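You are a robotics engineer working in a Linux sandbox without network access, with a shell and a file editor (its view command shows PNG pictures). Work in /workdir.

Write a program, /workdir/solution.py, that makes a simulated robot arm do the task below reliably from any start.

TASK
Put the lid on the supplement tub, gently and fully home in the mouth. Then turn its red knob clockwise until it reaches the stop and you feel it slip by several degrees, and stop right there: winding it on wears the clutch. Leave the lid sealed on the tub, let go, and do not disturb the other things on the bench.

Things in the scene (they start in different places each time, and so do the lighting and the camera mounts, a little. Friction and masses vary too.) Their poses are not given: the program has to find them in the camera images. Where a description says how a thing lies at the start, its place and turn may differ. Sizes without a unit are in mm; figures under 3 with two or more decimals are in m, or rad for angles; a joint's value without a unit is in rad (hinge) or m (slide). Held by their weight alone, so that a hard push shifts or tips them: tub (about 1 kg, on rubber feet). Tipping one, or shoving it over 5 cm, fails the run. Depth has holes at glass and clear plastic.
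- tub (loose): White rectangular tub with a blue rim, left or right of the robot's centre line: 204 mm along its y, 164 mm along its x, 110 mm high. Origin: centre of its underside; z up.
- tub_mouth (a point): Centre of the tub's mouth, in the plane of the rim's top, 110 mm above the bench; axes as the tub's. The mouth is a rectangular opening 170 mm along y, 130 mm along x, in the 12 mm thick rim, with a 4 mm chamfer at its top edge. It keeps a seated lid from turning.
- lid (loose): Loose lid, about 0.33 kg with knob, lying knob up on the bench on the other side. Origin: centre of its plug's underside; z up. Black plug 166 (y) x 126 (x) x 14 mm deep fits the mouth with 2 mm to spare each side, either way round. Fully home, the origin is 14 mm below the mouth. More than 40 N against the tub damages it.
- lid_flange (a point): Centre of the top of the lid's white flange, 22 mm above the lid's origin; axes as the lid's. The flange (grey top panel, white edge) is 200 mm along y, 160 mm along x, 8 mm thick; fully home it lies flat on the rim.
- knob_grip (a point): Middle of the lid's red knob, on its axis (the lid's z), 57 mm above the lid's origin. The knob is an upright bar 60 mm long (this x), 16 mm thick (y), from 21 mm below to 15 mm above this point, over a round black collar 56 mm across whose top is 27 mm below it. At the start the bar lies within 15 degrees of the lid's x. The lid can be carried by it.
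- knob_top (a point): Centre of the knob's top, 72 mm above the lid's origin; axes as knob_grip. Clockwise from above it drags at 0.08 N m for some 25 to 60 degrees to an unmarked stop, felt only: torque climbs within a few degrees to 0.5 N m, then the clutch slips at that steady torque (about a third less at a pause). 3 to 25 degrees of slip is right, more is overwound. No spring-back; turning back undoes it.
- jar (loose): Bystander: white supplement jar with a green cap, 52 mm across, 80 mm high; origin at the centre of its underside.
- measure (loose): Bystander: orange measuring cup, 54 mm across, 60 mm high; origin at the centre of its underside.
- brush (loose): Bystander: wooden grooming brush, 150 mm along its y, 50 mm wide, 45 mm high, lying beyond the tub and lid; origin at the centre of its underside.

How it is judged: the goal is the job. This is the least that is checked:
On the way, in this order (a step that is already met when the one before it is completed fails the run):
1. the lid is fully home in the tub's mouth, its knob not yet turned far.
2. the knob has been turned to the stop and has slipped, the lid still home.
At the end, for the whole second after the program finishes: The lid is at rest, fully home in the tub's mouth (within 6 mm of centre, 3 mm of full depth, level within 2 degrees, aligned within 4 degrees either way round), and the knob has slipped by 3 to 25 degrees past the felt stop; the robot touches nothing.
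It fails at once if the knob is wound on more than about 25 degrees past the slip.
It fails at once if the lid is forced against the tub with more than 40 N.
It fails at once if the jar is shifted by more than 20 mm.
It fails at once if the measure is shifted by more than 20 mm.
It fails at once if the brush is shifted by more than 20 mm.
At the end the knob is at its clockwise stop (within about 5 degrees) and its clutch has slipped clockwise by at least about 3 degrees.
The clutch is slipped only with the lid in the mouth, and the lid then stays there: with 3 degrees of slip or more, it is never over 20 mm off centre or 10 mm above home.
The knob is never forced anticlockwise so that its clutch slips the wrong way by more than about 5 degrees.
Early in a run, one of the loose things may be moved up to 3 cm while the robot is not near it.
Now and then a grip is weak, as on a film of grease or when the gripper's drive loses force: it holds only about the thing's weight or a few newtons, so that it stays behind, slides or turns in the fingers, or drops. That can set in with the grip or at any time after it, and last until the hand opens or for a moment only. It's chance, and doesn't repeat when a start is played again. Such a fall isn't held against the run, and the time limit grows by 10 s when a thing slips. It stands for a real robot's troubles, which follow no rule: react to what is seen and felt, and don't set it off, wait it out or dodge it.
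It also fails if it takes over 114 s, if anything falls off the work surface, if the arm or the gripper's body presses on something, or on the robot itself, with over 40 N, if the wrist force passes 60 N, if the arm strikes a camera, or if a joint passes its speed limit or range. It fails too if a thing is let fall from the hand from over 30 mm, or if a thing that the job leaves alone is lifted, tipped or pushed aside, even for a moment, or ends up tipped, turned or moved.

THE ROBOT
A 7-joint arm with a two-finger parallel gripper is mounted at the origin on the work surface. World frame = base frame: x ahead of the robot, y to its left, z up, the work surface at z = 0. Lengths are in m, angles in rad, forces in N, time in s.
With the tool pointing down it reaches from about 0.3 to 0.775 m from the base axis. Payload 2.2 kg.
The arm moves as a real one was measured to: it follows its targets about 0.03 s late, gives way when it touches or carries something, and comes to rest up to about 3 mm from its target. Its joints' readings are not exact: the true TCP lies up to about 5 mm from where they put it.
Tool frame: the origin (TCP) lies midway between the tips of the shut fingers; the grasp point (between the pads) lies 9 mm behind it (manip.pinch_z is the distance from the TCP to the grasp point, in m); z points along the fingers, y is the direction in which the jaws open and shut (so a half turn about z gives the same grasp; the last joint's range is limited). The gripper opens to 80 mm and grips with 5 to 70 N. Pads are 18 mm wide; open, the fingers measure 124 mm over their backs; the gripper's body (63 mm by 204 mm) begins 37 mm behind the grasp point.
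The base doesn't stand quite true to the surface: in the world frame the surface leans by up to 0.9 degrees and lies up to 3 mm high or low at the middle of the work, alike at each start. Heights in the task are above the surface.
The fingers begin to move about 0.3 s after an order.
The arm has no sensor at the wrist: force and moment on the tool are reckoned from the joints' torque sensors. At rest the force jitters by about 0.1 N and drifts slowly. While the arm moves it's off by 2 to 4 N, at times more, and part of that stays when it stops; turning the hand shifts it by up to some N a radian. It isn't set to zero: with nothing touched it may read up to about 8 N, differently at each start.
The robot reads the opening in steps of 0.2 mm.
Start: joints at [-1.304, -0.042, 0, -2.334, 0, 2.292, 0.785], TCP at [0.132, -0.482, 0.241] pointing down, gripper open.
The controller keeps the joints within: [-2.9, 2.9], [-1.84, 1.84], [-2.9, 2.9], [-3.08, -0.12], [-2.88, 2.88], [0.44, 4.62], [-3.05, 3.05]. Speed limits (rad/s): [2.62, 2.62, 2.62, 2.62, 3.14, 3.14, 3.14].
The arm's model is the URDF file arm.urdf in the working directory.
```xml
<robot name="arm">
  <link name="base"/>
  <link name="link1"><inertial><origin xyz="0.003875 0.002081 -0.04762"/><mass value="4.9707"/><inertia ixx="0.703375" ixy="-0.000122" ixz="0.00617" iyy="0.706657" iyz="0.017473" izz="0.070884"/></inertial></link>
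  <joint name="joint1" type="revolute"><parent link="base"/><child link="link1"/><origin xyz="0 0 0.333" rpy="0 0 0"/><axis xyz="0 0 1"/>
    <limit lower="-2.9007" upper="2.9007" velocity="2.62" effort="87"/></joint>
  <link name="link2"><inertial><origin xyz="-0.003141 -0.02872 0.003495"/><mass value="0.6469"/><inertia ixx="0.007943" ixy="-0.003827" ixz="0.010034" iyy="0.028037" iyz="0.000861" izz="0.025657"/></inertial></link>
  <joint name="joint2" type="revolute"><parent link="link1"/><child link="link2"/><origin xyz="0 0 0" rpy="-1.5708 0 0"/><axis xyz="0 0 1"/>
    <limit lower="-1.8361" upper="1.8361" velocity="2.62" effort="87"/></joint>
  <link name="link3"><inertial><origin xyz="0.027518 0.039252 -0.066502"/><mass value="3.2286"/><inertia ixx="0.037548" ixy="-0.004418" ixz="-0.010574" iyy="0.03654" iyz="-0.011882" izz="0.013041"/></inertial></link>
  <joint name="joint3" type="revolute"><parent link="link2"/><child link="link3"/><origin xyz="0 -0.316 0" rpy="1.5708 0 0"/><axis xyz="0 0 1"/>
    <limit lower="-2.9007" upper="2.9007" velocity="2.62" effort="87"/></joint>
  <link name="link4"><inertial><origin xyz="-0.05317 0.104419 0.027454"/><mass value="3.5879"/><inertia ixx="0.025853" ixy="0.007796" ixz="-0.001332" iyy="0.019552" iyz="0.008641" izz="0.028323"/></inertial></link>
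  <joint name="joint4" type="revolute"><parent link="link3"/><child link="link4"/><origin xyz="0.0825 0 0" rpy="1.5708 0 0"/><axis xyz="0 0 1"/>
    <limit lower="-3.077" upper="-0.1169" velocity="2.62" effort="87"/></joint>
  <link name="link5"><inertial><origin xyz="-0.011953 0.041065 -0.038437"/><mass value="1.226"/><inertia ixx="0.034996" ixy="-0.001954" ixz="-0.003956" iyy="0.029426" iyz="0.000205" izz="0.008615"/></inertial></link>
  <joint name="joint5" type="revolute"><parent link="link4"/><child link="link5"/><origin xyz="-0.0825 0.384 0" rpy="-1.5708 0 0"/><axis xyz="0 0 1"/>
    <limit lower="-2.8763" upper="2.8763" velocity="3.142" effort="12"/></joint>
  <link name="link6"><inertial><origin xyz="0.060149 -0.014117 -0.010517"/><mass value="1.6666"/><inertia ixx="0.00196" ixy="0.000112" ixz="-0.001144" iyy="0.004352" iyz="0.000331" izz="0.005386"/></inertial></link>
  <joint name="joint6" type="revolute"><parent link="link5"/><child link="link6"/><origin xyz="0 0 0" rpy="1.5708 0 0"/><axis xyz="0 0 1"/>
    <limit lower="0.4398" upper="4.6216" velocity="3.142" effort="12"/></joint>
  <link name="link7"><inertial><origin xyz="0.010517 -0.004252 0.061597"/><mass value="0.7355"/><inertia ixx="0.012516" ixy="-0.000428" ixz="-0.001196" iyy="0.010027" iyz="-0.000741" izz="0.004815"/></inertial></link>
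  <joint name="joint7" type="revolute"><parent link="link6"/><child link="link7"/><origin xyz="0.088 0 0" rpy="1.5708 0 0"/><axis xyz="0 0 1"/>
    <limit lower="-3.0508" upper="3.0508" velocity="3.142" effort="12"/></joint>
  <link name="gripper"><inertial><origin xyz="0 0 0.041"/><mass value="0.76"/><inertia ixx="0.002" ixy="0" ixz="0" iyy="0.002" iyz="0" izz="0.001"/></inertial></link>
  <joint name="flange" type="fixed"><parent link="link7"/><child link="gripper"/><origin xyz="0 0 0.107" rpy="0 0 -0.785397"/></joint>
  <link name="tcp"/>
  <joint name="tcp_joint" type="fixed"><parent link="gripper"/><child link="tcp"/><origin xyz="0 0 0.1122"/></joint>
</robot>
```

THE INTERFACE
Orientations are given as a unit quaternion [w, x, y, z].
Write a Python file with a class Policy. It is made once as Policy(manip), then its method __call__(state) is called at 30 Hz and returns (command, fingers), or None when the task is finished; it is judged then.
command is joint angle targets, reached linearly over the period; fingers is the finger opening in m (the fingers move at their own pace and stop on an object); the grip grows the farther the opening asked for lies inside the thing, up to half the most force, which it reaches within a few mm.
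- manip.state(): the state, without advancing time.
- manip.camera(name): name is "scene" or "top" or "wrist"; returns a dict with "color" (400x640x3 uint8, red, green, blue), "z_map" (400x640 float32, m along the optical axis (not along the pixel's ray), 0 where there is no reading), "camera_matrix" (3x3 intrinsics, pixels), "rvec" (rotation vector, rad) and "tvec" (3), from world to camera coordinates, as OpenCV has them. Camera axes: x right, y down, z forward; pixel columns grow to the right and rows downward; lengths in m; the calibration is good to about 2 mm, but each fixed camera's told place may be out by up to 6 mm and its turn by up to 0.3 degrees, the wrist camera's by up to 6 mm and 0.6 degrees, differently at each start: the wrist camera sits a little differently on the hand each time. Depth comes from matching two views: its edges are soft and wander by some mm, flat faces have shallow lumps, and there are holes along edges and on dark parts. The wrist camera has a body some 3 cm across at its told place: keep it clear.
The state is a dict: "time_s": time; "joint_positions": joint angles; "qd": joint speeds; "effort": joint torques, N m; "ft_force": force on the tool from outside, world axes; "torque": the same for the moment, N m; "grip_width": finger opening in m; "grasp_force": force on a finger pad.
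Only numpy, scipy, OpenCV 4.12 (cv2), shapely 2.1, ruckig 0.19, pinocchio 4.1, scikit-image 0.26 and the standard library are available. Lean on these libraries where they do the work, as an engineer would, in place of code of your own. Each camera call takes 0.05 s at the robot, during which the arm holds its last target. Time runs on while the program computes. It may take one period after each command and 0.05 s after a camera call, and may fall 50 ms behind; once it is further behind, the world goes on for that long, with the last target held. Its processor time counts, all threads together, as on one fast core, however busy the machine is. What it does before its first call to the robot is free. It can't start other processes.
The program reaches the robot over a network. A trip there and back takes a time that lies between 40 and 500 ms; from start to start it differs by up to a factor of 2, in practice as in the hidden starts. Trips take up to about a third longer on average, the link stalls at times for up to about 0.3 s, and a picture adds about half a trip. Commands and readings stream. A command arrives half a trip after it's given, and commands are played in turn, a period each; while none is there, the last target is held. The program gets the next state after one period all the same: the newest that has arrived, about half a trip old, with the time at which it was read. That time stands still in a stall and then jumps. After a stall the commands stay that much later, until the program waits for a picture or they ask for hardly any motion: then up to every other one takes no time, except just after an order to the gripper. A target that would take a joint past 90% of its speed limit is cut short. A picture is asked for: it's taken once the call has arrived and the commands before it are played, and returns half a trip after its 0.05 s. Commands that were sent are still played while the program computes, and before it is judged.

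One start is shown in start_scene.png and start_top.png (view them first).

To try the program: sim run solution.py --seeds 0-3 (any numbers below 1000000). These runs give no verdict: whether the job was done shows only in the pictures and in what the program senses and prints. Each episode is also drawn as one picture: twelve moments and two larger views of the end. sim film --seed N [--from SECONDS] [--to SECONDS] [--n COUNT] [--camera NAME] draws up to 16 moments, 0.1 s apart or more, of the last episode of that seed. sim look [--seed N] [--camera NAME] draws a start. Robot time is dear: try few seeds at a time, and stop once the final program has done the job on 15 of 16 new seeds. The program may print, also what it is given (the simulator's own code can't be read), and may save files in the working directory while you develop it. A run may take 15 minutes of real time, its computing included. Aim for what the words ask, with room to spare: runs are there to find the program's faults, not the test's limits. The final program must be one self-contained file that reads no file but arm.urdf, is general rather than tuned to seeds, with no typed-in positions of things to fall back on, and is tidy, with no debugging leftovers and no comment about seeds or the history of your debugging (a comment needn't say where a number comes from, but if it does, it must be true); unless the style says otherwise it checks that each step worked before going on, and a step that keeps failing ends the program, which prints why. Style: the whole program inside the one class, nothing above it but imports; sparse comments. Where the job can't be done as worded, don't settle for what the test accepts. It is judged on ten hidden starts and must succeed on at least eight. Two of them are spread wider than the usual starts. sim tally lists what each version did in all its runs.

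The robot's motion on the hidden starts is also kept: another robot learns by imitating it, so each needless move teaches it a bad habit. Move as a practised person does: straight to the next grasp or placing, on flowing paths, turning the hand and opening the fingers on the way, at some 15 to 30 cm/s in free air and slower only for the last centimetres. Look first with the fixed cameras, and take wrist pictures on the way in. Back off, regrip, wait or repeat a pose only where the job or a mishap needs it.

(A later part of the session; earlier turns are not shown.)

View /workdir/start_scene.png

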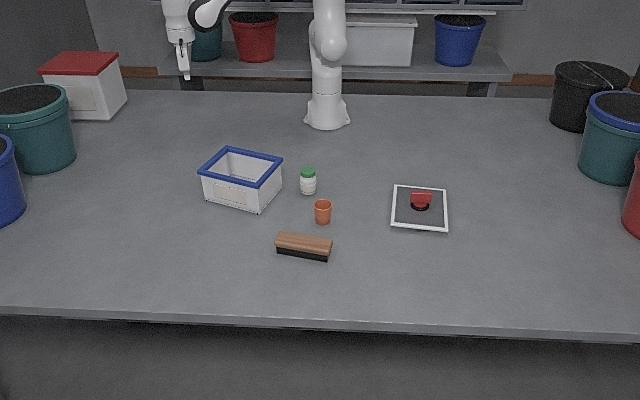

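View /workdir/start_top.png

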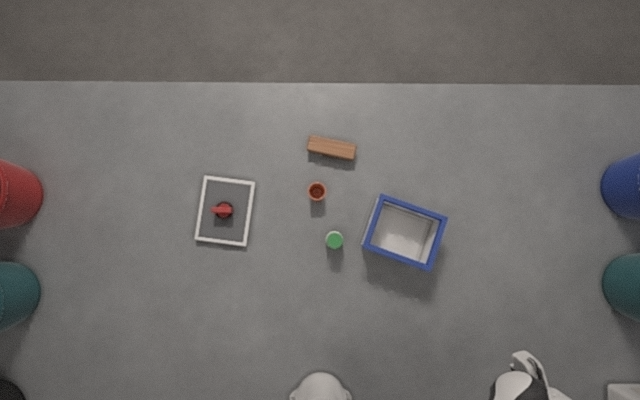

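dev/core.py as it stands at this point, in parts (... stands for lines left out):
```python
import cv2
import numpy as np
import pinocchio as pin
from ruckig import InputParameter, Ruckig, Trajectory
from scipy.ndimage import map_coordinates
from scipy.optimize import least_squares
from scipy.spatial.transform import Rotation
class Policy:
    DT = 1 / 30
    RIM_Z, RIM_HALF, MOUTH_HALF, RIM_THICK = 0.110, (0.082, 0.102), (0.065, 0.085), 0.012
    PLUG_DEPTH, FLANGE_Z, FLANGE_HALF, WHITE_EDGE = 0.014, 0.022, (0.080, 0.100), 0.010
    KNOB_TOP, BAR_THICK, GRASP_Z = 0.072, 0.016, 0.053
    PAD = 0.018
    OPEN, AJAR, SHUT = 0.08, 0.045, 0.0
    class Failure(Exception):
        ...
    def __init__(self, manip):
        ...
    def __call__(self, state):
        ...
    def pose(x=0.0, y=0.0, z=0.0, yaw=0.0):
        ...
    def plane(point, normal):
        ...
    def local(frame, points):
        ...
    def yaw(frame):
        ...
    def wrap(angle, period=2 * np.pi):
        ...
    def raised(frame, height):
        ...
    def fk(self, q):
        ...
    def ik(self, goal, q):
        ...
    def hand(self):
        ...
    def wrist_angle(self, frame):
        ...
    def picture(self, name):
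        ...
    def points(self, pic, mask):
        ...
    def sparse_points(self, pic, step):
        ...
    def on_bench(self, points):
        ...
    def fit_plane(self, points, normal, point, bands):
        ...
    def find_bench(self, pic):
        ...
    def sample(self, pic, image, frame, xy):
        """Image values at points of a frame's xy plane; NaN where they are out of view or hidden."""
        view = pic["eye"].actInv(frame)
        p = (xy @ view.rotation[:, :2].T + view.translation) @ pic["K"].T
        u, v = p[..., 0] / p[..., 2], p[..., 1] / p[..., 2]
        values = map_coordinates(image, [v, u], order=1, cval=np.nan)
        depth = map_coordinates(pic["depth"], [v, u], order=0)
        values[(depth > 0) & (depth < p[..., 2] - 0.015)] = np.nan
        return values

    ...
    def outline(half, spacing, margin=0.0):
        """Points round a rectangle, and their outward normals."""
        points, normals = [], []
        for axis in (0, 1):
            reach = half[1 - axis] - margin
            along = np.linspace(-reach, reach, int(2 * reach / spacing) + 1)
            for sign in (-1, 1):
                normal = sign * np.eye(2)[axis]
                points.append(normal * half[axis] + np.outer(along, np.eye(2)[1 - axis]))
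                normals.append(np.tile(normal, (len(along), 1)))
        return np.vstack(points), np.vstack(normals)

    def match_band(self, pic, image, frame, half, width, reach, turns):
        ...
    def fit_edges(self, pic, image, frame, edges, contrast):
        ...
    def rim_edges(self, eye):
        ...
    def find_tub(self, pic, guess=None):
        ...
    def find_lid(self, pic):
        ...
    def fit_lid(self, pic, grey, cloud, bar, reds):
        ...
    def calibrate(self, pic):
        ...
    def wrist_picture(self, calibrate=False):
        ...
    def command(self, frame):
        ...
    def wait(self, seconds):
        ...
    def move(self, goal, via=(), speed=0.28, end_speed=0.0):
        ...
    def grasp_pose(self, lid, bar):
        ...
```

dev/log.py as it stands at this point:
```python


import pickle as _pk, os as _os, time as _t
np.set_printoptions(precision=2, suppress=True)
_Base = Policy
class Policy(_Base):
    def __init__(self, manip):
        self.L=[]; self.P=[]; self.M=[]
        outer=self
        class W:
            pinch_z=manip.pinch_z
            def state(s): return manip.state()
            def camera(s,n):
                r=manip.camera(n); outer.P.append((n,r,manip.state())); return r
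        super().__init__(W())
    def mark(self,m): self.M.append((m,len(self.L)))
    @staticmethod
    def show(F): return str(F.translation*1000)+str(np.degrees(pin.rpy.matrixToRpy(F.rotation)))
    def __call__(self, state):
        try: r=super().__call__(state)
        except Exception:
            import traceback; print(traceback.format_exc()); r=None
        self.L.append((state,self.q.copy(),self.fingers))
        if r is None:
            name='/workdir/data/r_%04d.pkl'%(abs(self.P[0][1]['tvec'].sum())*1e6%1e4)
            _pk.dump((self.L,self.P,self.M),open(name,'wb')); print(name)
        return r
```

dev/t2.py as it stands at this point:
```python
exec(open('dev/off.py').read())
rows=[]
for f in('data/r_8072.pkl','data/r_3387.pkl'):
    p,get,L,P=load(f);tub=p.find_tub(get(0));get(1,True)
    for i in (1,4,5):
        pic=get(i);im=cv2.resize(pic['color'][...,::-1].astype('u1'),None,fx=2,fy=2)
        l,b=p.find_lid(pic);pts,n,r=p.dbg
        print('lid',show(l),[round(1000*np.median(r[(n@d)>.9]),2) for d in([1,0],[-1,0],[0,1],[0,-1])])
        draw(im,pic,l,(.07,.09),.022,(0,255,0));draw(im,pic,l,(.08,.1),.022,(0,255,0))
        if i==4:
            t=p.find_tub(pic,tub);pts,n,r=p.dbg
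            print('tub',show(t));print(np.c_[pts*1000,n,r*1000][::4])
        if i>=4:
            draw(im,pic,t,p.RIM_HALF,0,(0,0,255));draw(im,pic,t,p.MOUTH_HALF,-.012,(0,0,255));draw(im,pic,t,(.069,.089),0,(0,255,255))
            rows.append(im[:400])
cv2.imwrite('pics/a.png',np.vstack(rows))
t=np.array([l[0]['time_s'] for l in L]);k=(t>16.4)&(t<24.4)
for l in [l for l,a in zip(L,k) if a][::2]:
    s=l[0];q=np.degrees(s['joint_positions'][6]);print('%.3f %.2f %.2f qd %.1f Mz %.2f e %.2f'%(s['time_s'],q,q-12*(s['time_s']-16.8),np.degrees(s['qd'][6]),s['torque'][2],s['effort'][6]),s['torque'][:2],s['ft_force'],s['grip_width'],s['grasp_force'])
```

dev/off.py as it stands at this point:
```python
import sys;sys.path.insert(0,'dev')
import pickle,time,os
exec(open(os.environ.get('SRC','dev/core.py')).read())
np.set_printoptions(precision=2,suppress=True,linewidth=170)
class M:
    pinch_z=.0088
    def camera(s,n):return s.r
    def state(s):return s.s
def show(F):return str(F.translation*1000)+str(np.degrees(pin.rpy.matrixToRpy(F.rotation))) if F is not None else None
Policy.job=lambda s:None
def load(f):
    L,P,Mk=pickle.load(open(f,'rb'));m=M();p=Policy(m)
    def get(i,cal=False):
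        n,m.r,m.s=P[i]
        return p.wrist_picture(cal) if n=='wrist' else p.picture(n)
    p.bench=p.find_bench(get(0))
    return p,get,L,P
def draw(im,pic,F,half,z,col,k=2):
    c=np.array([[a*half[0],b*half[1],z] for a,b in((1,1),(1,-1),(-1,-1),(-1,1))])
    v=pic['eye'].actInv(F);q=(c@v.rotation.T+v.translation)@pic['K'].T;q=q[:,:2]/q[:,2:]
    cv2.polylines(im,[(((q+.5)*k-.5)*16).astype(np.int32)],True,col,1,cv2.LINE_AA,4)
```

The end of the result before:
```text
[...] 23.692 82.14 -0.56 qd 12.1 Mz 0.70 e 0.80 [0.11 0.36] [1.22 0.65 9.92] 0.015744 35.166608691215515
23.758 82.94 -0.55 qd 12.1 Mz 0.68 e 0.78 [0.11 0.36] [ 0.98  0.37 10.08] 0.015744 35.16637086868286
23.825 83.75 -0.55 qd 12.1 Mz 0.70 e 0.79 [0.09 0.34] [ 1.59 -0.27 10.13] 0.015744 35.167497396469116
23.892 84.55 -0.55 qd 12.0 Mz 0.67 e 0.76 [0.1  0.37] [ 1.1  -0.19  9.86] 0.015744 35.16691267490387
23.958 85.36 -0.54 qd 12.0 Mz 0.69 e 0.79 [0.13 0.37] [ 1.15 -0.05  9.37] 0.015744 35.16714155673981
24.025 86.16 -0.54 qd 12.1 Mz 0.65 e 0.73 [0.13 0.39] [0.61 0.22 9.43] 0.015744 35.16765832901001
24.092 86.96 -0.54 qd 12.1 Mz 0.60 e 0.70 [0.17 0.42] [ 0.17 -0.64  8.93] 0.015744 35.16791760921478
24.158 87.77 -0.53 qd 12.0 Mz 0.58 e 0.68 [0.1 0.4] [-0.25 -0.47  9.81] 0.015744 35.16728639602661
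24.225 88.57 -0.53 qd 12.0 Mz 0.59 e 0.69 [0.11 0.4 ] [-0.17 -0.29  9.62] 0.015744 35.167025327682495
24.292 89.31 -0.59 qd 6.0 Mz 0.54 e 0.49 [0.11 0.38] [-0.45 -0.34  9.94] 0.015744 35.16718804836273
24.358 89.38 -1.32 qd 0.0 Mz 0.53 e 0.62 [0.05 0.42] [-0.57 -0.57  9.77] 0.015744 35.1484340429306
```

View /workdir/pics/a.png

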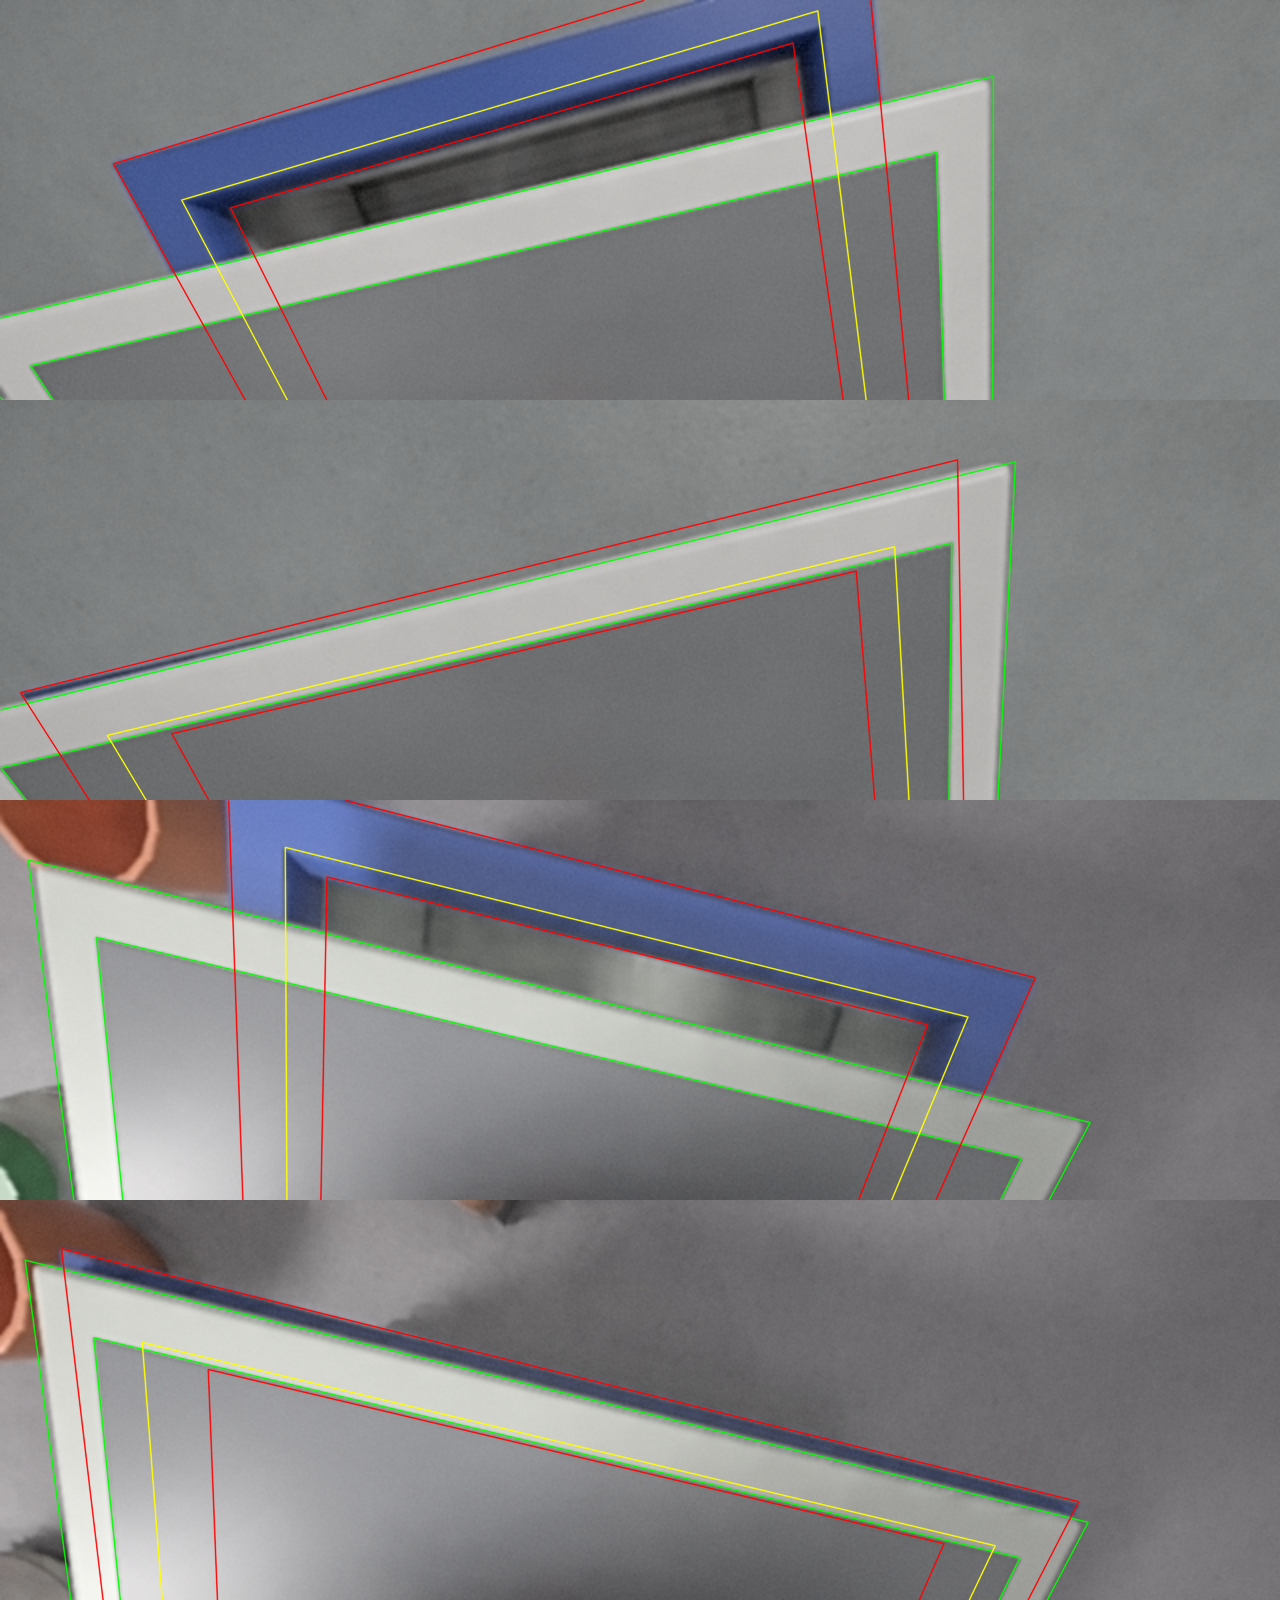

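```bash
cd /workdir; cat > solution.py <<'E'
import cv2
import numpy as np
import pinocchio as pin
from ruckig import ControlInterface, InputParameter, Ruckig, Trajectory
from scipy.ndimage import map_coordinates
from scipy.optimize import least_squares


class Policy:
    """Carries the lid by its knob into the tub's mouth, then turns the knob until the clutch has slipped."""

    DT = 1 / 30
    UP = np.array([0.0, 0.0, 1.0])
    RIM_Z, RIM_HALF, RIM_THICK = 0.110, (0.082, 0.102), 0.012
    PLUG_DEPTH, FLANGE_Z, FLANGE_HALF, PANEL_HALF = 0.014, 0.022, (0.080, 0.100), (0.070, 0.090)
    KNOB_TOP, BAR_THICK, GRASP_Z = 0.072, 0.016, 0.054
    BYSTANDER_Z, PAD = 0.080, 0.018
    OPEN, AJAR, SHUT = 0.080, 0.045, 0.0
    SLIP, LEAD, LONGEST_TURN = np.radians([11, 10, 88])
    TRIES = 5

    class Failure(Exception):
        """The job cannot go on."""

    class Mishap(Exception):
        """The lid has to be found and gripped again."""

    def __init__(self, manip):
        cv2.setNumThreads(1)
        self.manip = manip
        self.model = pin.buildModelFromUrdf("arm.urdf")
        self.data = self.model.createData()
        self.tcp = self.model.getFrameId("tcp")
        self.rng = np.random.default_rng(0)
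        self.state = self.q = self.target = None
        self.fingers = self.OPEN
        self.bench = self.tub = self.lid = self.bar = self.held = None
        self.mount_shift = None
        self.seated = False
        self.start_yaw = self.stop_angle = None
        self.steps = self.job()

    def __call__(self, state):
        self.state = state
        if self.q is None:
            self.q = np.array(state["joint_positions"], float)
            self.target = self.fk(self.q)
        try:
            next(self.steps)
        except StopIteration:
            return None
        except self.Failure as why:
            print(f"Giving up: {why}")
            return None
        return self.q.copy(), self.fingers

    # The job

    def job(self):
        self.survey()
        for _ in range(self.TRIES):
            try:
                yield from self.grasp()
                if not self.seated:
                    yield from self.seat()
                slip = yield from self.turn()
                yield from self.let_go()
                print(f"Done: lid home, stop felt after {np.degrees(self.stop_angle):.0f} degrees, "
                      f"turned {np.degrees(slip):.0f} past it.")
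                return
            except self.Mishap as why:
                print(f"At {self.state['time_s']:.1f} s: {why}")
                yield from self.recover()
        raise self.Failure(f"still not done after {self.TRIES} grips")

    def survey(self):
        for name in ("top", "scene", "top"):
            pic = self.picture(name)
            if self.bench is None:
                self.bench = self.find_bench(pic)
            if self.tub is None:
                self.tub = self.find_tub(pic)
            if self.lid is None:
                self.lid, self.bar = self.find_lid(pic)
            if self.tub is not None and self.lid is not None:
                return
        raise self.Failure("the fixed cameras do not show both the tub and the lid")

    def grasp(self):
        over = self.choose_grasp() * self.pose(z=-0.09)
        here, there = self.target.translation, over.translation
        via = (here + there) / 2
        via[:2] *= max(1.0, 0.42 / np.hypot(*via[:2])) if np.linalg.norm(there - here) > 0.3 else 1.0
        via[2] = max(here[2], there[2])
        yield from self.move(over, [via])
        lid, bar = self.find_lid((yield from self.wrist_picture()))
        if lid is None:
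            raise self.Mishap("the wrist camera does not show the lid")
        self.lid, self.bar = self.levelled(lid) if self.tilt(lid) < np.radians(2) else lid, bar
        self.seated = self.start_yaw is not None or self.is_home(lid)
        grip = self.choose_grasp()
        if self.start_yaw is not None and self.turned(grip) > np.radians(10):
            # Ease the knob back a little, so that the stop can be felt afresh.
            grip = grip * self.pose(yaw=-np.radians(3))
        self.fingers = self.AJAR
        yield from self.move(grip, [grip.act(-0.05 * self.UP)], speed=0.2, shut_early=0.2)
        if not self.seated:
            tub = self.find_tub(self.picture("top"), self.tub)
            self.tub = self.tub if tub is None else tub
        if not (yield from self.wait_for(self.firm_grip, 1.5)):
            raise self.Mishap("no firm grip on the knob")
        self.held = grip.actInv(self.lid)

    def choose_grasp(self):
        """Of the two ways round to grip the bar, the one that needs the least turning of the wrist."""
        options = []
        for flip in (0, np.pi):
            down = pin.SE3(np.diag([1.0, -1.0, -1.0]), np.zeros(3))
            grip = self.lid * self.pose(z=self.GRASP_Z - self.manip.pinch_z, yaw=self.bar + flip) * down
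            angle = self.wrist_angle(grip)
            if abs(angle) > 2.85 or not self.reachable(grip):
                continue
            cost = abs(angle - self.q[6])
            if not self.seated:
                cost += 1.5 * abs(self.wrist_angle(self.home_pose(grip.actInv(self.lid), angle)) - angle)
            elif self.start_yaw is None and angle + self.LONGEST_TURN > 2.95:
                cost += 10
            options.append((cost, grip))
        if not options:
            raise self.Failure("the knob is out of reach")
        return min(options, key=lambda option: option[0])[1]

    def home_pose(self, held, wrist):
        """The hand's pose with the lid home, the way round that leaves the wrist room for the knob's turn."""
        poses = [self.tub * self.pose(z=-self.PLUG_DEPTH, yaw=flip) * held.inverse() for flip in (0, np.pi)]
        poses = [p for p in poses if -2.85 < self.wrist_angle(p) < 2.95 - self.LONGEST_TURN]
        return min(poses, key=lambda p: abs(self.wrist_angle(p) - wrist))

    def seat(self):
        for attempt in range(3):
            yield from self.carry(height=0.055 + 0.02 * attempt, offset=0.026 + 0.005 * attempt)
            pic = yield from self.wrist_picture()
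            self.check_held(pic)
            tub = self.find_tub(pic, self.tub)
            if tub is None:
                print("The wrist camera does not show the rim.")
                continue
            self.tub = tub
            yield from self.lower(self.home_pose(self.held, self.q[6]))
            self.check_held((yield from self.wrist_picture()))
            self.seated = self.is_home(self.lid)
            if self.seated:
                if np.linalg.norm(self.held.act(self.GRASP_Z * self.UP) + self.manip.pinch_z * self.UP) > 0.009:
                    raise self.Mishap("the knob has shifted in the fingers")
                return
            print("The lid did not go home.")
            if not self.firm_grip():
                raise self.Mishap("the grip is too weak to lift the lid again")
        raise self.Failure("the lid does not go home in the mouth")

    def carry(self, height, offset):
        """Bring the lid over the mouth, set off just enough for the wrist camera to see the rim past it."""
        home = self.home_pose(self.held, self.q[6])
        side = self.tub.rotation[:, 0] * np.sign(self.tub.rotation[:, 0] @ home.rotation[:, 0])
        hover = pin.SE3(home.rotation, home.translation + height * self.UP - offset * side)
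        corners = self.outline(self.FLANGE_HALF, 0.05)[0]
        lid = self.bench.actInv(self.target * self.held)
        lowest = lid.translation[2] + (corners @ lid.rotation[2, :2]).min()
        across = (hover.translation - self.target.translation) * [1, 1, 0]
        distance = np.linalg.norm(across)
        rise = max(0.0, (self.BYSTANDER_Z if distance > 0.27 else self.RIM_Z) + 0.008 - lowest)
        clear = self.target.translation + rise * self.UP
        crest = np.r_[clear[:2], max(clear[2], hover.translation[2]) + 0.05 * distance]
        yield from self.move(hover, [crest, crest + 0.3 * across], rise=rise, alarm=self.empty)
        if self.empty():
            raise self.Mishap("the lid slipped out of the fingers")

    def check_held(self, pic):
        lid, _ = self.find_lid(pic)
        if self.empty() or lid is None:
            raise self.Mishap("the lid is no longer in the hand")
        held = self.hand().actInv(lid)
        if np.linalg.norm(held.act(self.GRASP_Z * self.UP)) > 0.045:
            raise self.Mishap("the lid has fallen from the hand")
        self.lid, self.held = lid, held

    def lower(self, home):
        """Lower the lid until it rests on something, never far ahead of where the arm was last read."""
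        unloaded = self.state["ft_force"][2]
        height, speed = self.PLUG_DEPTH + 0.010, 0.025
        above = lambda z: pin.SE3(home.rotation, home.translation + z * self.tub.rotation[:, 2])
        yield from self.move(above(height), [above(height + 0.015).translation], speed=0.12, end_speed=speed)
        sensed = np.inf
        for _ in range(round(4 / self.DT)):
            sensed = (self.hand().translation - home.translation)[2]
            push = self.state["ft_force"][2] - unloaded
            if sensed < 0.02 and push > 11 or height < -0.002 and sensed < 0.003:
                return
            floor = max(min(sensed, self.PLUG_DEPTH + 0.002) - 0.006, -0.004)
            speed = np.clip(8 * (height - floor), 0, min(speed + 0.005, 0.025))
            height -= speed * self.DT
            self.command(above(height))
            yield

    def turn(self):
        """Turn the knob clockwise about its own axis to the stop and a little past; gives the angle past it."""
        hand, start = self.hand(), self.target
        if self.start_yaw is None:
            self.start_yaw = self.yaw(start)
        axis = self.plane((hand * self.held).translation, self.bench.rotation[:, 2])
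        ease = (hand.translation - start.translation)[2] - 0.0015
        first = angle = self.turned(start)
        rate, record, last_time, level = 0.0, [], None, None
        for step in range(round(20 / self.DT)):
            sensed = self.turned(self.hand())
            if not self.firm_grip():
                raise self.Mishap("the knob turns in the fingers")
            if self.state["time_s"] != last_time:
                last_time = self.state["time_s"]
                record.append((sensed, self.state["torque"][2], self.state["grasp_force"]))
            if self.stop_angle is None:
                self.stop_angle = self.felt_stop(np.array(record))
            if self.stop_angle is None:
                if sensed > self.LONGEST_TURN - np.radians(2):
                    raise self.Failure("no stop was felt in the knob's travel")
                goal = min(sensed + self.LEAD, self.LONGEST_TURN)
            else:
                goal = self.stop_angle + self.SLIP
                if sensed > goal - np.radians(2):
                    return max(angle, sensed) - self.stop_angle
            rate = np.clip(7 * (goal - angle), 0, min(rate + 0.08, 0.45))
            angle += rate * self.DT
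            lift = ease * min(1.0, (step + 1) / 12)
            self.command(axis * self.pose(z=lift, yaw=first - angle) * axis.actInv(start))
            yield
        raise self.Failure("the hand does not follow the turn")

    def turned(self, hand):
        return self.wrap(self.start_yaw - self.yaw(hand) - np.pi / 4, np.pi) + np.pi / 4

    @staticmethod
    def felt_stop(record):
        """The angle at which the torque stepped up, or None. The torque's zero drifts, so only a step counts."""
        angle, torque, squeeze = record.T
        recent = angle > angle[-1] - np.radians(1.5)
        earlier = np.nonzero(angle < max(angle[-1] - np.radians(6), angle[0] + np.radians(0.5)))[0][-6:]
        if recent.sum() < 2 or recent[earlier].any():
            return None
        base = np.median(torque[earlier])
        step = np.median(torque[recent]) - base
        # The loaded bar also pries at the pads, which bears out a smaller step.
        pried = np.median(squeeze[recent]) - np.median(squeeze[earlier]) > 0.06
        if step < (0.2 if pried else 0.33):
            return None
        below = np.nonzero(torque < base + step / 2)[0][-1]
        return angle[below:below + 2].mean()

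    def let_go(self):
        yield from self.release(self.AJAR)
        yield from self.move(self.target * self.pose(z=-0.07), speed=0.2)
        lid, _ = self.find_lid((yield from self.wrist_picture()))
        if lid is None or not self.is_home(lid):
            raise self.Failure("the knob is turned, but the lid is not seen to be home")

    def release(self, opening):
        self.fingers = opening
        if not (yield from self.wait_for(lambda: self.state["grip_width"] > self.BAR_THICK + 0.006, 3)):
            raise self.Failure("the fingers do not open")

    def recover(self):
        """Open the hand, back off the knob and find the lid again."""
        yield from self.release(self.OPEN)
        if self.seated:
            yield from self.move(self.target * self.pose(z=-0.09), speed=0.2)
            return
        for stepped_back in (False, True):
            for name in ("top", "scene", "wrist"):
                pic = (yield from self.wrist_picture()) if name == "wrist" else self.picture(name)
                lid, bar = self.find_lid(pic)
                if lid is not None:
                    self.lid, self.bar = lid, bar
                    if lid.actInv(self.target.translation)[2] < self.KNOB_TOP + 0.02:
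                        yield from self.move(self.target * self.pose(z=-0.06), speed=0.2)
                    return
            if not stepped_back:
                x, y, _ = self.target.translation
                back = np.r_[np.array([x, y]) * 0.35 / np.hypot(x, y), 0.36]
                yield from self.move(pin.SE3(self.target.rotation, back), [np.array([x, y, 0.33])], rise=0.04)
        raise self.Failure("the lid is not to be seen lying knob up")

    def firm_grip(self):
        return self.state["grasp_force"] > 20 and abs(self.state["grip_width"] - self.BAR_THICK) < 0.0013

    def empty(self):
        return self.state["grip_width"] < self.BAR_THICK - 0.005

    def is_home(self, lid):
        seat = self.tub.actInv(lid)
        x, y, z = seat.translation
        return (np.hypot(x, y) < 0.006 and abs(z + self.PLUG_DEPTH) < 0.003 and self.tilt(lid) < np.radians(2)
                and abs(self.wrap(self.yaw(seat), np.pi)) < np.radians(4))

    # Motion

    def command(self, frame):
        q = self.ik(frame, self.q)
        if not self.within_limits(q) or np.abs(q - self.q).max() > 2.2 * self.DT:
            raise self.Failure("the path leaves the arm's reach")
        self.target, self.q = frame, q

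    def wait_for(self, condition, seconds):
        for _ in range(round(seconds / self.DT)):
            if condition():
                return True
            yield
        return False

    def move(self, goal, via=(), rise=0.0, speed=0.28, end_speed=0.0, shut_early=None, alarm=None):
        """Rise straight up, then follow a Bezier curve over the via points while turning the hand."""
        start = self.target
        curve = np.array([start.translation + rise * self.UP, *via, goal.translation])[None]
        u = np.linspace(0, 1, 200)[:, None, None]
        while curve.shape[1] > 1:
            curve = (1 - u) * curve[:, :-1] + u * curve[:, 1:]
        curve = np.vstack([start.translation, curve[:, 0]])
        arc = np.r_[0, np.cumsum(np.linalg.norm(np.diff(curve, axis=0), axis=1) + 1e-9)]
        wrist_turn = self.wrist_angle(goal) - self.wrist_angle(start)
        turn = self.azimuth(goal) - self.azimuth(start) - wrist_turn
        tilt = pin.log3((self.pose(yaw=turn).rotation @ start.rotation).T @ goal.rotation)
        # The path is slowed, where need be, to keep the hand's turning gentle.
        length = rise + max(arc[-1] - rise, 0.22 * abs(turn), 0.22 * abs(wrist_turn), 0.4 * np.linalg.norm(tilt), 1e-4)

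        plan, profile = InputParameter(1), Trajectory(1)
        plan.target_position, plan.target_velocity = [length], [end_speed]
        plan.max_velocity, plan.max_acceleration, plan.max_jerk = [speed], [0.7], [3.0]
        Ruckig(1).calculate(plan, profile)
        t = 0.0
        while t < profile.duration:
            if alarm and alarm():
                plan.current_position, plan.current_velocity, plan.current_acceleration = profile.at_time(t)
                plan.control_interface, plan.target_velocity = ControlInterface.Velocity, [0.0]
                Ruckig(1).calculate(plan, profile)
                t, alarm = 0.0, None
            t += self.DT
            if shut_early is not None and profile.duration - t < shut_early:
                self.fingers = self.SHUT
            s = profile.at_time(t)[0][0]
            along = np.interp(s, [0, rise, length], [0, rise, arc[-1]])
            share = np.clip((s - rise) / (length - rise), 0, 1)
            share = share * share * (3 - 2 * share) if rise else share
            self.command(pin.SE3(self.pose(yaw=share * turn).rotation @ start.rotation @ pin.exp3(share * tilt),
                                 np.array([np.interp(along, arc, axis) for axis in curve.T])))
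            yield

    # Kinematics and frames

    def fk(self, q):
        pin.framesForwardKinematics(self.model, self.data, np.asarray(q, float))
        return self.data.oMf[self.tcp].copy()

    def ik(self, goal, q):
        q, free = q.copy(), [0, 1, 3, 4, 5, 6]
        for _ in range(30):
            error = pin.log6(self.fk(q).actInv(goal)).vector
            if np.abs(error).max() < 1e-6:
                break
            jacobian = pin.computeFrameJacobian(self.model, self.data, q, self.tcp)[:, free]
            change = np.linalg.solve(jacobian.T @ jacobian + 1e-5 * np.eye(6), jacobian.T @ error)
            q[free] += change * min(1.0, 0.3 / np.abs(change).max())
        return q

    def within_limits(self, q):
        return (q > self.model.lowerPositionLimit + 0.02).all() and (q < self.model.upperPositionLimit - 0.02).all()

    def reachable(self, goal):
        q = self.ik(goal, np.array([self.azimuth(goal), 0.3, 0, -2.0, 0, 2.3, self.wrist_angle(goal)]))
        return self.within_limits(q) and np.linalg.norm(self.fk(q).translation - goal.translation) < 0.001

    def hand(self):
        return self.fk(self.state["joint_positions"])

    def wrist_angle(self, hand):
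        """The last joint's angle for a hand that points down."""
        return self.wrap(self.azimuth(hand) + np.pi / 4 - self.yaw(hand))

    def tilt(self, frame):
        return np.arccos(min(1.0, frame.rotation[:, 2] @ self.bench.rotation[:, 2]))

    def levelled(self, frame):
        flat = self.bench.actInv(frame)
        return self.bench * self.pose(*flat.translation, self.yaw(flat))

    @staticmethod
    def pose(x=0.0, y=0.0, z=0.0, yaw=0.0):
        return pin.SE3(pin.rpy.rpyToMatrix(0.0, 0.0, float(yaw)), np.array([x, y, z], float))

    def plane(self, point, normal):
        return pin.SE3(pin.Quaternion.FromTwoVectors(self.UP, np.array(normal)).matrix(), np.array(point))

    @staticmethod
    def local(frame, points):
        return (points - frame.translation) @ frame.rotation

    @staticmethod
    def yaw(frame):
        return np.arctan2(frame.rotation[1, 0], frame.rotation[0, 0])

    @staticmethod
    def azimuth(frame):
        return np.arctan2(frame.translation[1], frame.translation[0])

    @staticmethod
    def wrap(angle, period=2 * np.pi):
        return (angle + period / 2) % period - period / 2

    # Vision

    def picture(self, name):
        raw = self.manip.camera(name)
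        self.state = self.manip.state()
        view = pin.SE3(cv2.Rodrigues(np.asarray(raw["rvec"], float))[0], np.asarray(raw["tvec"], float).ravel())
        return {"close": name == "wrist", "eye": view.inverse(), "K": np.asarray(raw["camera_matrix"], float),
                "depth": raw["z_map"], "rgb": cv2.split(raw["color"].astype(np.float32))}

    def wrist_picture(self):
        yield
        pic = self.picture("wrist")
        yield from self.wait_for(lambda: np.abs(self.state["qd"]).max() < 0.04, 1)
        if self.mount_shift is None:
            self.mount_shift = self.find_mount_shift(pic)
        pic["eye"].translation = pic["eye"].translation + self.hand().rotation @ self.mount_shift
        return pic

    def find_mount_shift(self, pic):
        """How far the wrist camera sits from its told place, judged by the pads of the open fingers."""
        half = self.state["grip_width"] / 2
        p = self.local(self.hand(), self.points(pic, self.eroded((pic["depth"] > 0) & (pic["depth"] < 0.14), 3)))
        p = p[(np.abs(p[:, 0]) < 0.02) & (np.abs(np.abs(p[:, 1]) - half) < 0.025) & (np.abs(p[:, 2] + 0.012) < 0.02)]
        errors = []
        for sign in (-1, 1):
            finger = p[sign * p[:, 1] > 0] * [1, sign, 1]
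            if len(finger) < 200:
                continue
            pad = finger[finger[:, 2] > np.percentile(finger[:, 2], 99) - 0.012]
            inner, front = np.percentile(pad[:, 1], 4), np.percentile(pad[:, 0], 75)
            top = finger[(np.abs(finger[:, :2] - [front - self.PAD / 2, inner + 0.004]) < [0.006, 0.002]).all(1), 2]
            if len(top) >= 20:
                errors.append([front - self.PAD / 2, sign * (inner - half), np.percentile(top, 35) + self.PAD])
        return -np.mean(errors, 0).clip(-0.008, 0.008) if errors else np.zeros(3)

    @staticmethod
    def eroded(mask, size):
        return cv2.erode(mask.astype(np.uint8), np.ones((size, size))) > 0

    @staticmethod
    def points(pic, mask=True, step=1):
        v, u = step * np.array(np.nonzero((mask & (pic["depth"] > 0))[::step, ::step]))
        z, K = pic["depth"][v, u], pic["K"]
        rays = np.c_[(u - K[0, 2]) / K[0, 0] * z, (v - K[1, 2]) / K[1, 1] * z, z]
        return rays @ pic["eye"].rotation.T + pic["eye"].translation

    @staticmethod
    def in_workspace(points):
        x, y, z = points.T
        return (x > 0.15) & (np.hypot(x, y) < 0.92) & (np.abs(y) < 0.65) & (np.abs(z - 0.12) < 0.16)

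    def fit_plane(self, points, normal, point, bands):
        for band in bands:
            near = points[np.abs((points - point) @ normal) < band]
            if len(near) < 10:
                break
            point = near.mean(0)
            normal = np.linalg.eigh(np.cov(near.T))[1][:, 0]
            normal = normal * np.sign(normal[2])
        return self.plane(point, normal)

    def find_bench(self, pic):
        points = self.points(pic, step=4)
        return self.fit_plane(points[self.in_workspace(points)], self.UP, np.zeros(3), (0.025, 0.008, 0.005))

    @staticmethod
    def sample(pic, image, frame, xy):
        """Image values at points of a frame's xy plane; NaN where they are out of view or hidden."""
        view = pic["eye"].actInv(frame)
        p = (xy @ view.rotation[:, :2].T + view.translation) @ pic["K"].T
        pixels = [p[..., 1] / p[..., 2], p[..., 0] / p[..., 2]]
        values = map_coordinates(image, pixels, order=1, cval=np.nan)
        depth = map_coordinates(pic["depth"], pixels, order=0)
        values[(depth > 0) & (depth < p[..., 2] - 0.015)] = np.nan
        return values

    @staticmethod
    def outline(half, spacing, margin=0.0):
        """Points round a rectangle, and their outward normals."""
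        points, normals = [], []
        for axis in (0, 1):
            reach = half[1 - axis] - margin
            along = np.linspace(-reach, reach, int(2 * reach / spacing) + 1)
            for sign in (-1, 1):
                normal = sign * np.eye(2)[axis]
                points.append(normal * half[axis] + np.outer(along, np.eye(2)[1 - axis]))
                normals.append(np.tile(normal, (len(along), 1)))
        return np.vstack(points), np.vstack(normals)

    def match_edges(self, pic, image, frame, edges, reach, turns):
        """Coarse search in a frame's plane for edges across which the image brightens along their normals."""
        step = 0.002
        n, size = int(reach / step), int(0.14 / step)
        grid = np.arange(-n - size, n + size + 1) * step
        flat = self.sample(pic, image, frame, np.stack(np.meshgrid(grid, grid, indexing="ij"), -1))
        windows = np.lib.stride_tricks.sliding_window_view(flat, (2 * n + 1, 2 * n + 1))
        points, normals = (part[::3] for part in edges)
        best = (-np.inf, None)
        for turn in np.radians(turns):
            rotation = self.pose(yaw=turn).rotation[:2, :2]
            on, off = (np.rint((points + d * normals) @ rotation.T / step).astype(int) + size for d in (0.004, -0.004))
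            score = np.nansum(windows[on[:, 0], on[:, 1]] - windows[off[:, 0], off[:, 1]], 0)
            i, j = np.unravel_index(score.argmax(), score.shape)
            if score[i, j] > best[0]:
                best = (score[i, j], self.pose((i - n) * step, (j - n) * step, 0, turn))
        return frame * best[1]

    def fit_edges(self, pic, image, frame, edges):
        """Refine a frame in its plane against edges; also gives how many edge points agree along x and y."""
        for reach in (0.008, 0.005, 0.004):
            points, normals = edges
            offsets = np.arange(-reach, reach + 1e-6, 0.0005)
            profile = self.sample(pic, image, frame, points[:, None] + normals[:, None] * offsets[:, None])
            rise = np.nan_to_num(np.diff(profile, axis=1))
            seen = (rise.sum(1) > 12) & np.isfinite(profile[:, np.abs(offsets) < 0.003]).all(1)
            if seen.sum() < 10:
                return frame, np.zeros(2)
            points, normals, rise = points[seen], normals[seen], rise[seen]
            weight = np.maximum(rise - 0.4 * rise.max(1, keepdims=True), 0)
            found = np.r_[1000 * weight @ (offsets[1:] - 0.00025) / weight.sum(1), 0, 0, 0]
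            design = np.c_[normals, 10 * (points[:, 0] * normals[:, 1] - points[:, 1] * normals[:, 0])]
            design = np.vstack([design, 0.05 * np.eye(3)])
            fit = least_squares(lambda x: design @ x - found, np.zeros(3), lambda x: design, loss="soft_l1", f_scale=0.5)
            frame = frame * self.pose(fit.x[0] / 1000, fit.x[1] / 1000, 0, fit.x[2] / 100)
        return frame, np.abs(normals[np.abs(fit.fun[:-3]) < (1.5 if pic["close"] else 2.5)]).sum(0)

    def rim_edges(self, pic, mouth):
        """The rim's outer outline as the camera sees it, with normals pointing into the blue."""
        eye = mouth.actInv(pic["eye"].translation)
        top, normals = self.outline(self.RIM_HALF, 0.003, 0.003)
        bottom = eye[:2] + (top - eye[:2]) * eye[2] / (eye[2] + self.RIM_THICK)
        return np.where((((bottom - top) * normals).sum(1) > 0)[:, None], bottom, top), -normals

    def find_tub(self, pic, guess=None):
        """The pose of the tub's mouth, or None."""
        red, green, blue = pic["rgb"]
        mask = (blue > 1.35 * red + 5) & (blue > 1.2 * green)
        points = self.points(pic, self.eroded(mask, 5) if pic["close"] else mask)
        p = self.local(self.bench, points[self.in_workspace(points)])
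        p = p[np.abs(p[:, 2] - self.RIM_Z) < 0.022]
        if len(p) < 100:
            return None
        if guess is None:
            p = p[np.linalg.norm(p[:, :2] - np.median(p[:, :2], 0), axis=1) < 0.2]
            (x, y), sides, degrees = cv2.minAreaRect(p[:, :2].astype(np.float32))
            yaw = np.radians(degrees + 90 * (sides[0] > sides[1]))
        else:
            flat = self.bench.actInv(guess)
            (x, y, _), yaw = flat.translation, self.yaw(flat)
        mouth = self.bench * self.pose(x, y, np.median(p[:, 2]) if pic["close"] else self.RIM_Z, yaw)
        mouth = self.match_edges(pic, blue - red, mouth, self.rim_edges(pic, mouth), 0.044, np.arange(-20, 21, 2))
        if pic["close"]:
            p = self.local(mouth, points)
            inset = (self.RIM_HALF - np.abs(p[:, :2])).min(1)
            face = p[(inset > 0.003) & (inset < 0.011) & (np.abs(p[:, 2]) < 0.008), 2]
            if len(face) < 50:
                return None
            mouth = mouth * self.pose(z=np.median(face))
        mouth, support = self.fit_edges(pic, blue - red, mouth, self.rim_edges(pic, mouth))
        enough = (20, 2) if pic["close"] else (40, 30)
        return mouth if support.max() >= enough[0] and support.min() >= enough[1] else None

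    def find_lid(self, pic):
        """The lid's pose and the bar's angle on it, or two Nones."""
        red, green, blue = pic["rgb"]
        mask = (red > 1.5 * green + 8) & (green - blue < 0.15 * (red - blue))
        _, labels, stats, _ = cv2.connectedComponentsWithStats(cv2.dilate(mask.astype(np.uint8), np.ones((3, 3))))
        cloud, reds = self.points(pic, step=4 if pic["close"] else 1), self.points(pic, mask)
        for label in 1 + np.argsort(-stats[1:, cv2.CC_STAT_AREA])[:8]:
            blob = self.points(pic, mask & (labels == label))
            if len(blob) < 20 or not self.in_workspace(np.median(blob, 0)):
                continue
            lid = self.fit_flange(pic, cloud, np.median(blob, 0))
            if lid is None:
                continue
            p = self.local(lid, reds)
            p = p[(np.hypot(p[:, 0], p[:, 1]) < 0.04) & (np.abs(p[:, 2] - self.KNOB_TOP) < 0.007), :2]
            if len(p) >= 10:
                x, y = np.linalg.eigh(np.cov(p.T))[1][:, 1]
                return lid, self.wrap(np.arctan2(y, x), np.pi)
        return None, None

    def fit_flange(self, pic, cloud, knob):
        """The lid's pose, from the plane below a red blob and the white edge round the grey panel, or None."""
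        cloud = cloud[(np.abs(cloud - knob) < 0.16).all(1)]
        distance = np.linalg.norm(cloud - knob, axis=1)
        near = cloud[(distance > 0.045) & (distance < 0.09)]
        if len(near) < 100:
            return None
        a, b, c = near[self.rng.integers(len(near), size=(3, 200))]
        normals = np.cross(b - a, c - a)
        normals *= np.sign(normals[:, 2:]) / (np.linalg.norm(normals, axis=1, keepdims=True) + 1e-12)
        levels = (normals * a).sum(1)
        votes = (np.abs(near[::len(near) // 500 + 1] @ normals.T - levels) < 0.003).sum(0)
        votes *= (np.abs(normals @ knob - levels - 0.038) < 0.02) & (normals[:, 2] > 0.5)
        if not votes.any():
            return None
        frame = self.fit_plane(near, normals[votes.argmax()], a[votes.argmax()], (0.004, 0.003))
        frame = frame * self.pose(*frame.actInv(knob)[:2])
        grey, edges = pic["rgb"][1], self.outline(self.PANEL_HALF, 0.003, 0.004)
        frame = self.match_edges(pic, grey, frame, edges, 0.032, np.arange(0, 180, 3))
        p = self.local(frame, cloud)
        panel = p[(np.abs(p) < [*self.PANEL_HALF, 0.008]).all(1) & (np.hypot(p[:, 0], p[:, 1]) > 0.04)]
        level = self.fit_plane(panel, self.UP, np.zeros(3), (0.006, 0.003))
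        frame, support = self.fit_edges(pic, grey, frame * level * self.pose(*level.actInv(np.zeros(3))[:2]), edges)
        return frame * self.pose(z=-self.FLANGE_Z) if support.sum() > 70 and support.min() > 15 else None
E
cat > dev/log.py <<'E'


import pickle as _pk
np.set_printoptions(precision=1, suppress=True)
_Base = Policy
class Policy(_Base):
    def __init__(self, manip):
        self.L=[]; self.P=[]; self.M=[]
        outer=self
        class W:
            pinch_z=manip.pinch_z
            def state(s): return manip.state()
            def camera(s,n):
                r=manip.camera(n); outer.P.append((n,r,manip.state())); return r
        super().__init__(W())
        for n in ('grasp','carry','lower','turn','let_go','recover'):
            def w(*a,_f=getattr(self,n),_n=n,**k):
                self.M.append((_n,len(self.L))); return _f(*a,**k)
            setattr(self,n,w)
    @staticmethod
    def show(F): return str(F.translation*1000)+str(np.degrees(pin.rpy.matrixToRpy(F.rotation))) if F is not None else None
    def is_home(self,lid):
        r=super().is_home(lid); s=self.tub.actInv(lid)
        if np.linalg.norm(s.translation)<.08: print('  home?',r,self.show(s),'held',self.show(self.held))
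        return r
    def find_tub(self,pic,guess=None):
        r=super().find_tub(pic,guess)
        if pic['close'] or r is None: print('  tub',self.show(guess),'->',self.show(r))
        return r
    def __call__(self, state):
        try: r=super().__call__(state)
        except Exception:
            import traceback; print(traceback.format_exc()); r=None
        self.L.append((state,self.q.copy(),self.fingers))
        if r is None:
            name='/workdir/data/r_%04d.pkl'%(abs(self.P[0][1]['tvec'].sum())*1e6%1e4)
            _pk.dump((self.L,self.P,self.M),open(name,'wb')); print(' ',name)
        return r
E
cat > dev/t3.py <<'E'
exec(open('dev/off.py').read())
import glob
for f in('data/r_8072.pkl','data/r_3387.pkl'):
    p,get,L,P=load(f);tub=p.find_tub(get(0));print(show(p.bench),show(tub))
    for i in range(len(P)):
        pic=get(i);t=time.time();l,b=p.find_lid(pic);t1=time.time();T=p.find_tub(pic,tub)
        print(i,P[i][0],show(l),b and np.degrees(b),show(T),'%.3f %.3f'%(t1-t,time.time()-t1), show(p.find_bench(pic)))
E
python - <<'E'
s=open('/workdir/dev/off.py').read()
s=s.replace("'dev/core.py'","'solution.py'").replace("return p.wrist_picture(cal) if n=='wrist' else p.picture(n)","""if n!='wrist': return p.picture(n)
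        g=p.wrist_picture()
        try:
            while 1: next(g)
        except StopIteration as e: return e.value""")
open('/workdir/dev/off.py','w').write(s)
E
OMP_NUM_THREADS=1 python dev/t3.py
```

```text
[469.04  -7.45   1.51][-0.16  0.23 -0.  ] [593.25 227.83 110.37][  0.22  -0.17 160.48]
0 top [688.97 -57.12   0.86][ 0.48  0.13 87.96] -13.697842783939738 [593.25 227.83 110.37][  0.22  -0.17 160.48] 0.050 0.011 [469.04  -7.45   1.51][-0.16  0.23 -0.  ]
1 wrist [691.75 -38.96  -1.93][ 0.98 -0.16 88.61] -12.865657822516953 None 0.018 0.001 [654.12 -75.56  -1.99][0.2  0.96 0.  ]
2 top None None [593.26 227.83 110.37][  0.22  -0.17 160.5 ] 0.012 0.012 [484.94  -6.07   1.34][-0.16  0.24 -0.  ]
3 wrist [691.11 -39.22  -1.72][ 0.98 -0.15 88.4 ] -11.750419196766195 None 0.020 0.001 [809.27 -30.31  -1.84][-1.17  5.96 -0.06]
4 wrist [613.13 218.35 144.51][  1.07  -0.29 160.29] -11.59162431728435 [584.16 229.27 107.99][  0.22  -0.17 160.95] 0.019 0.014 [593.68 230.39  -3.35][-0.53  0.77 -0.  ]
5 wrist [581.84 230.73 103.71][  0.13  -3.89 162.03] -11.058200811449808 None 0.019 0.001 [571.28 270.34  -3.93][-0.58  0.79 -0.  ]
[471.55   2.28  -7.11][0.06 0.28 0.  ] [ 635.05 -181.01  101.88][ 0.15  0.25 18.04]
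0 top [547.12 164.23  -6.79][ 0.52 -0.37 48.89] 16.385178309264635 [ 635.03 -181.    101.88][ 0.15  0.25 18.04] 0.034 0.011 [471.55   2.28  -7.11][0.06 0.28 0.  ]
1 wrist [548.22 158.85  -2.3 ][ 0.49  0.61 49.28] 12.688653779046174 None 0.017 0.001 [559.48 162.03  -2.99][-0.14  0.75 -0.  ]
2 top None None [ 635.07 -180.92  101.88][ 0.15  0.25 18.02] 0.013 0.012 [488.08 -17.39  -7.22][0.05 0.28 0.  ]
3 wrist [548.3  159.33  -2.14][ 0.55  0.56 49.09] 13.447794170959071 None 0.021 0.001 [629.74 155.62   3.16][-0.11  6.79 -0.01]
4 wrist [ 613.41 -186.54  135.96][ 0.34  0.75 17.98] 13.99041560281906 [ 638.98 -183.22  108.71][ 0.15  0.25 18.45] 0.018 0.013 [ 646.17 -325.25   -2.22][0.21 0.55 0.  ]
5 wrist [ 638.06 -183.03   95.41][ 0.42  0.52 18.45] 14.114955213932339 None 0.019 0.001 [ 692.68 -277.37   -2.72][0.24 0.58 0.  ]
6 wrist [ 639.03 -183.48   95.35][ 0.42  0.2  17.04] -75.50281617203878 None 0.021 0.008 [ 544.07 -218.12   -1.53][0.33 0.3  0.  ]
7 wrist [ 639.09 -182.87   95.48][ 0.36  0.17 17.06] -76.15941888579022 None 0.017 0.001 [ 564.01 -172.83   -1.32][0.29 0.28 0.  ]
```

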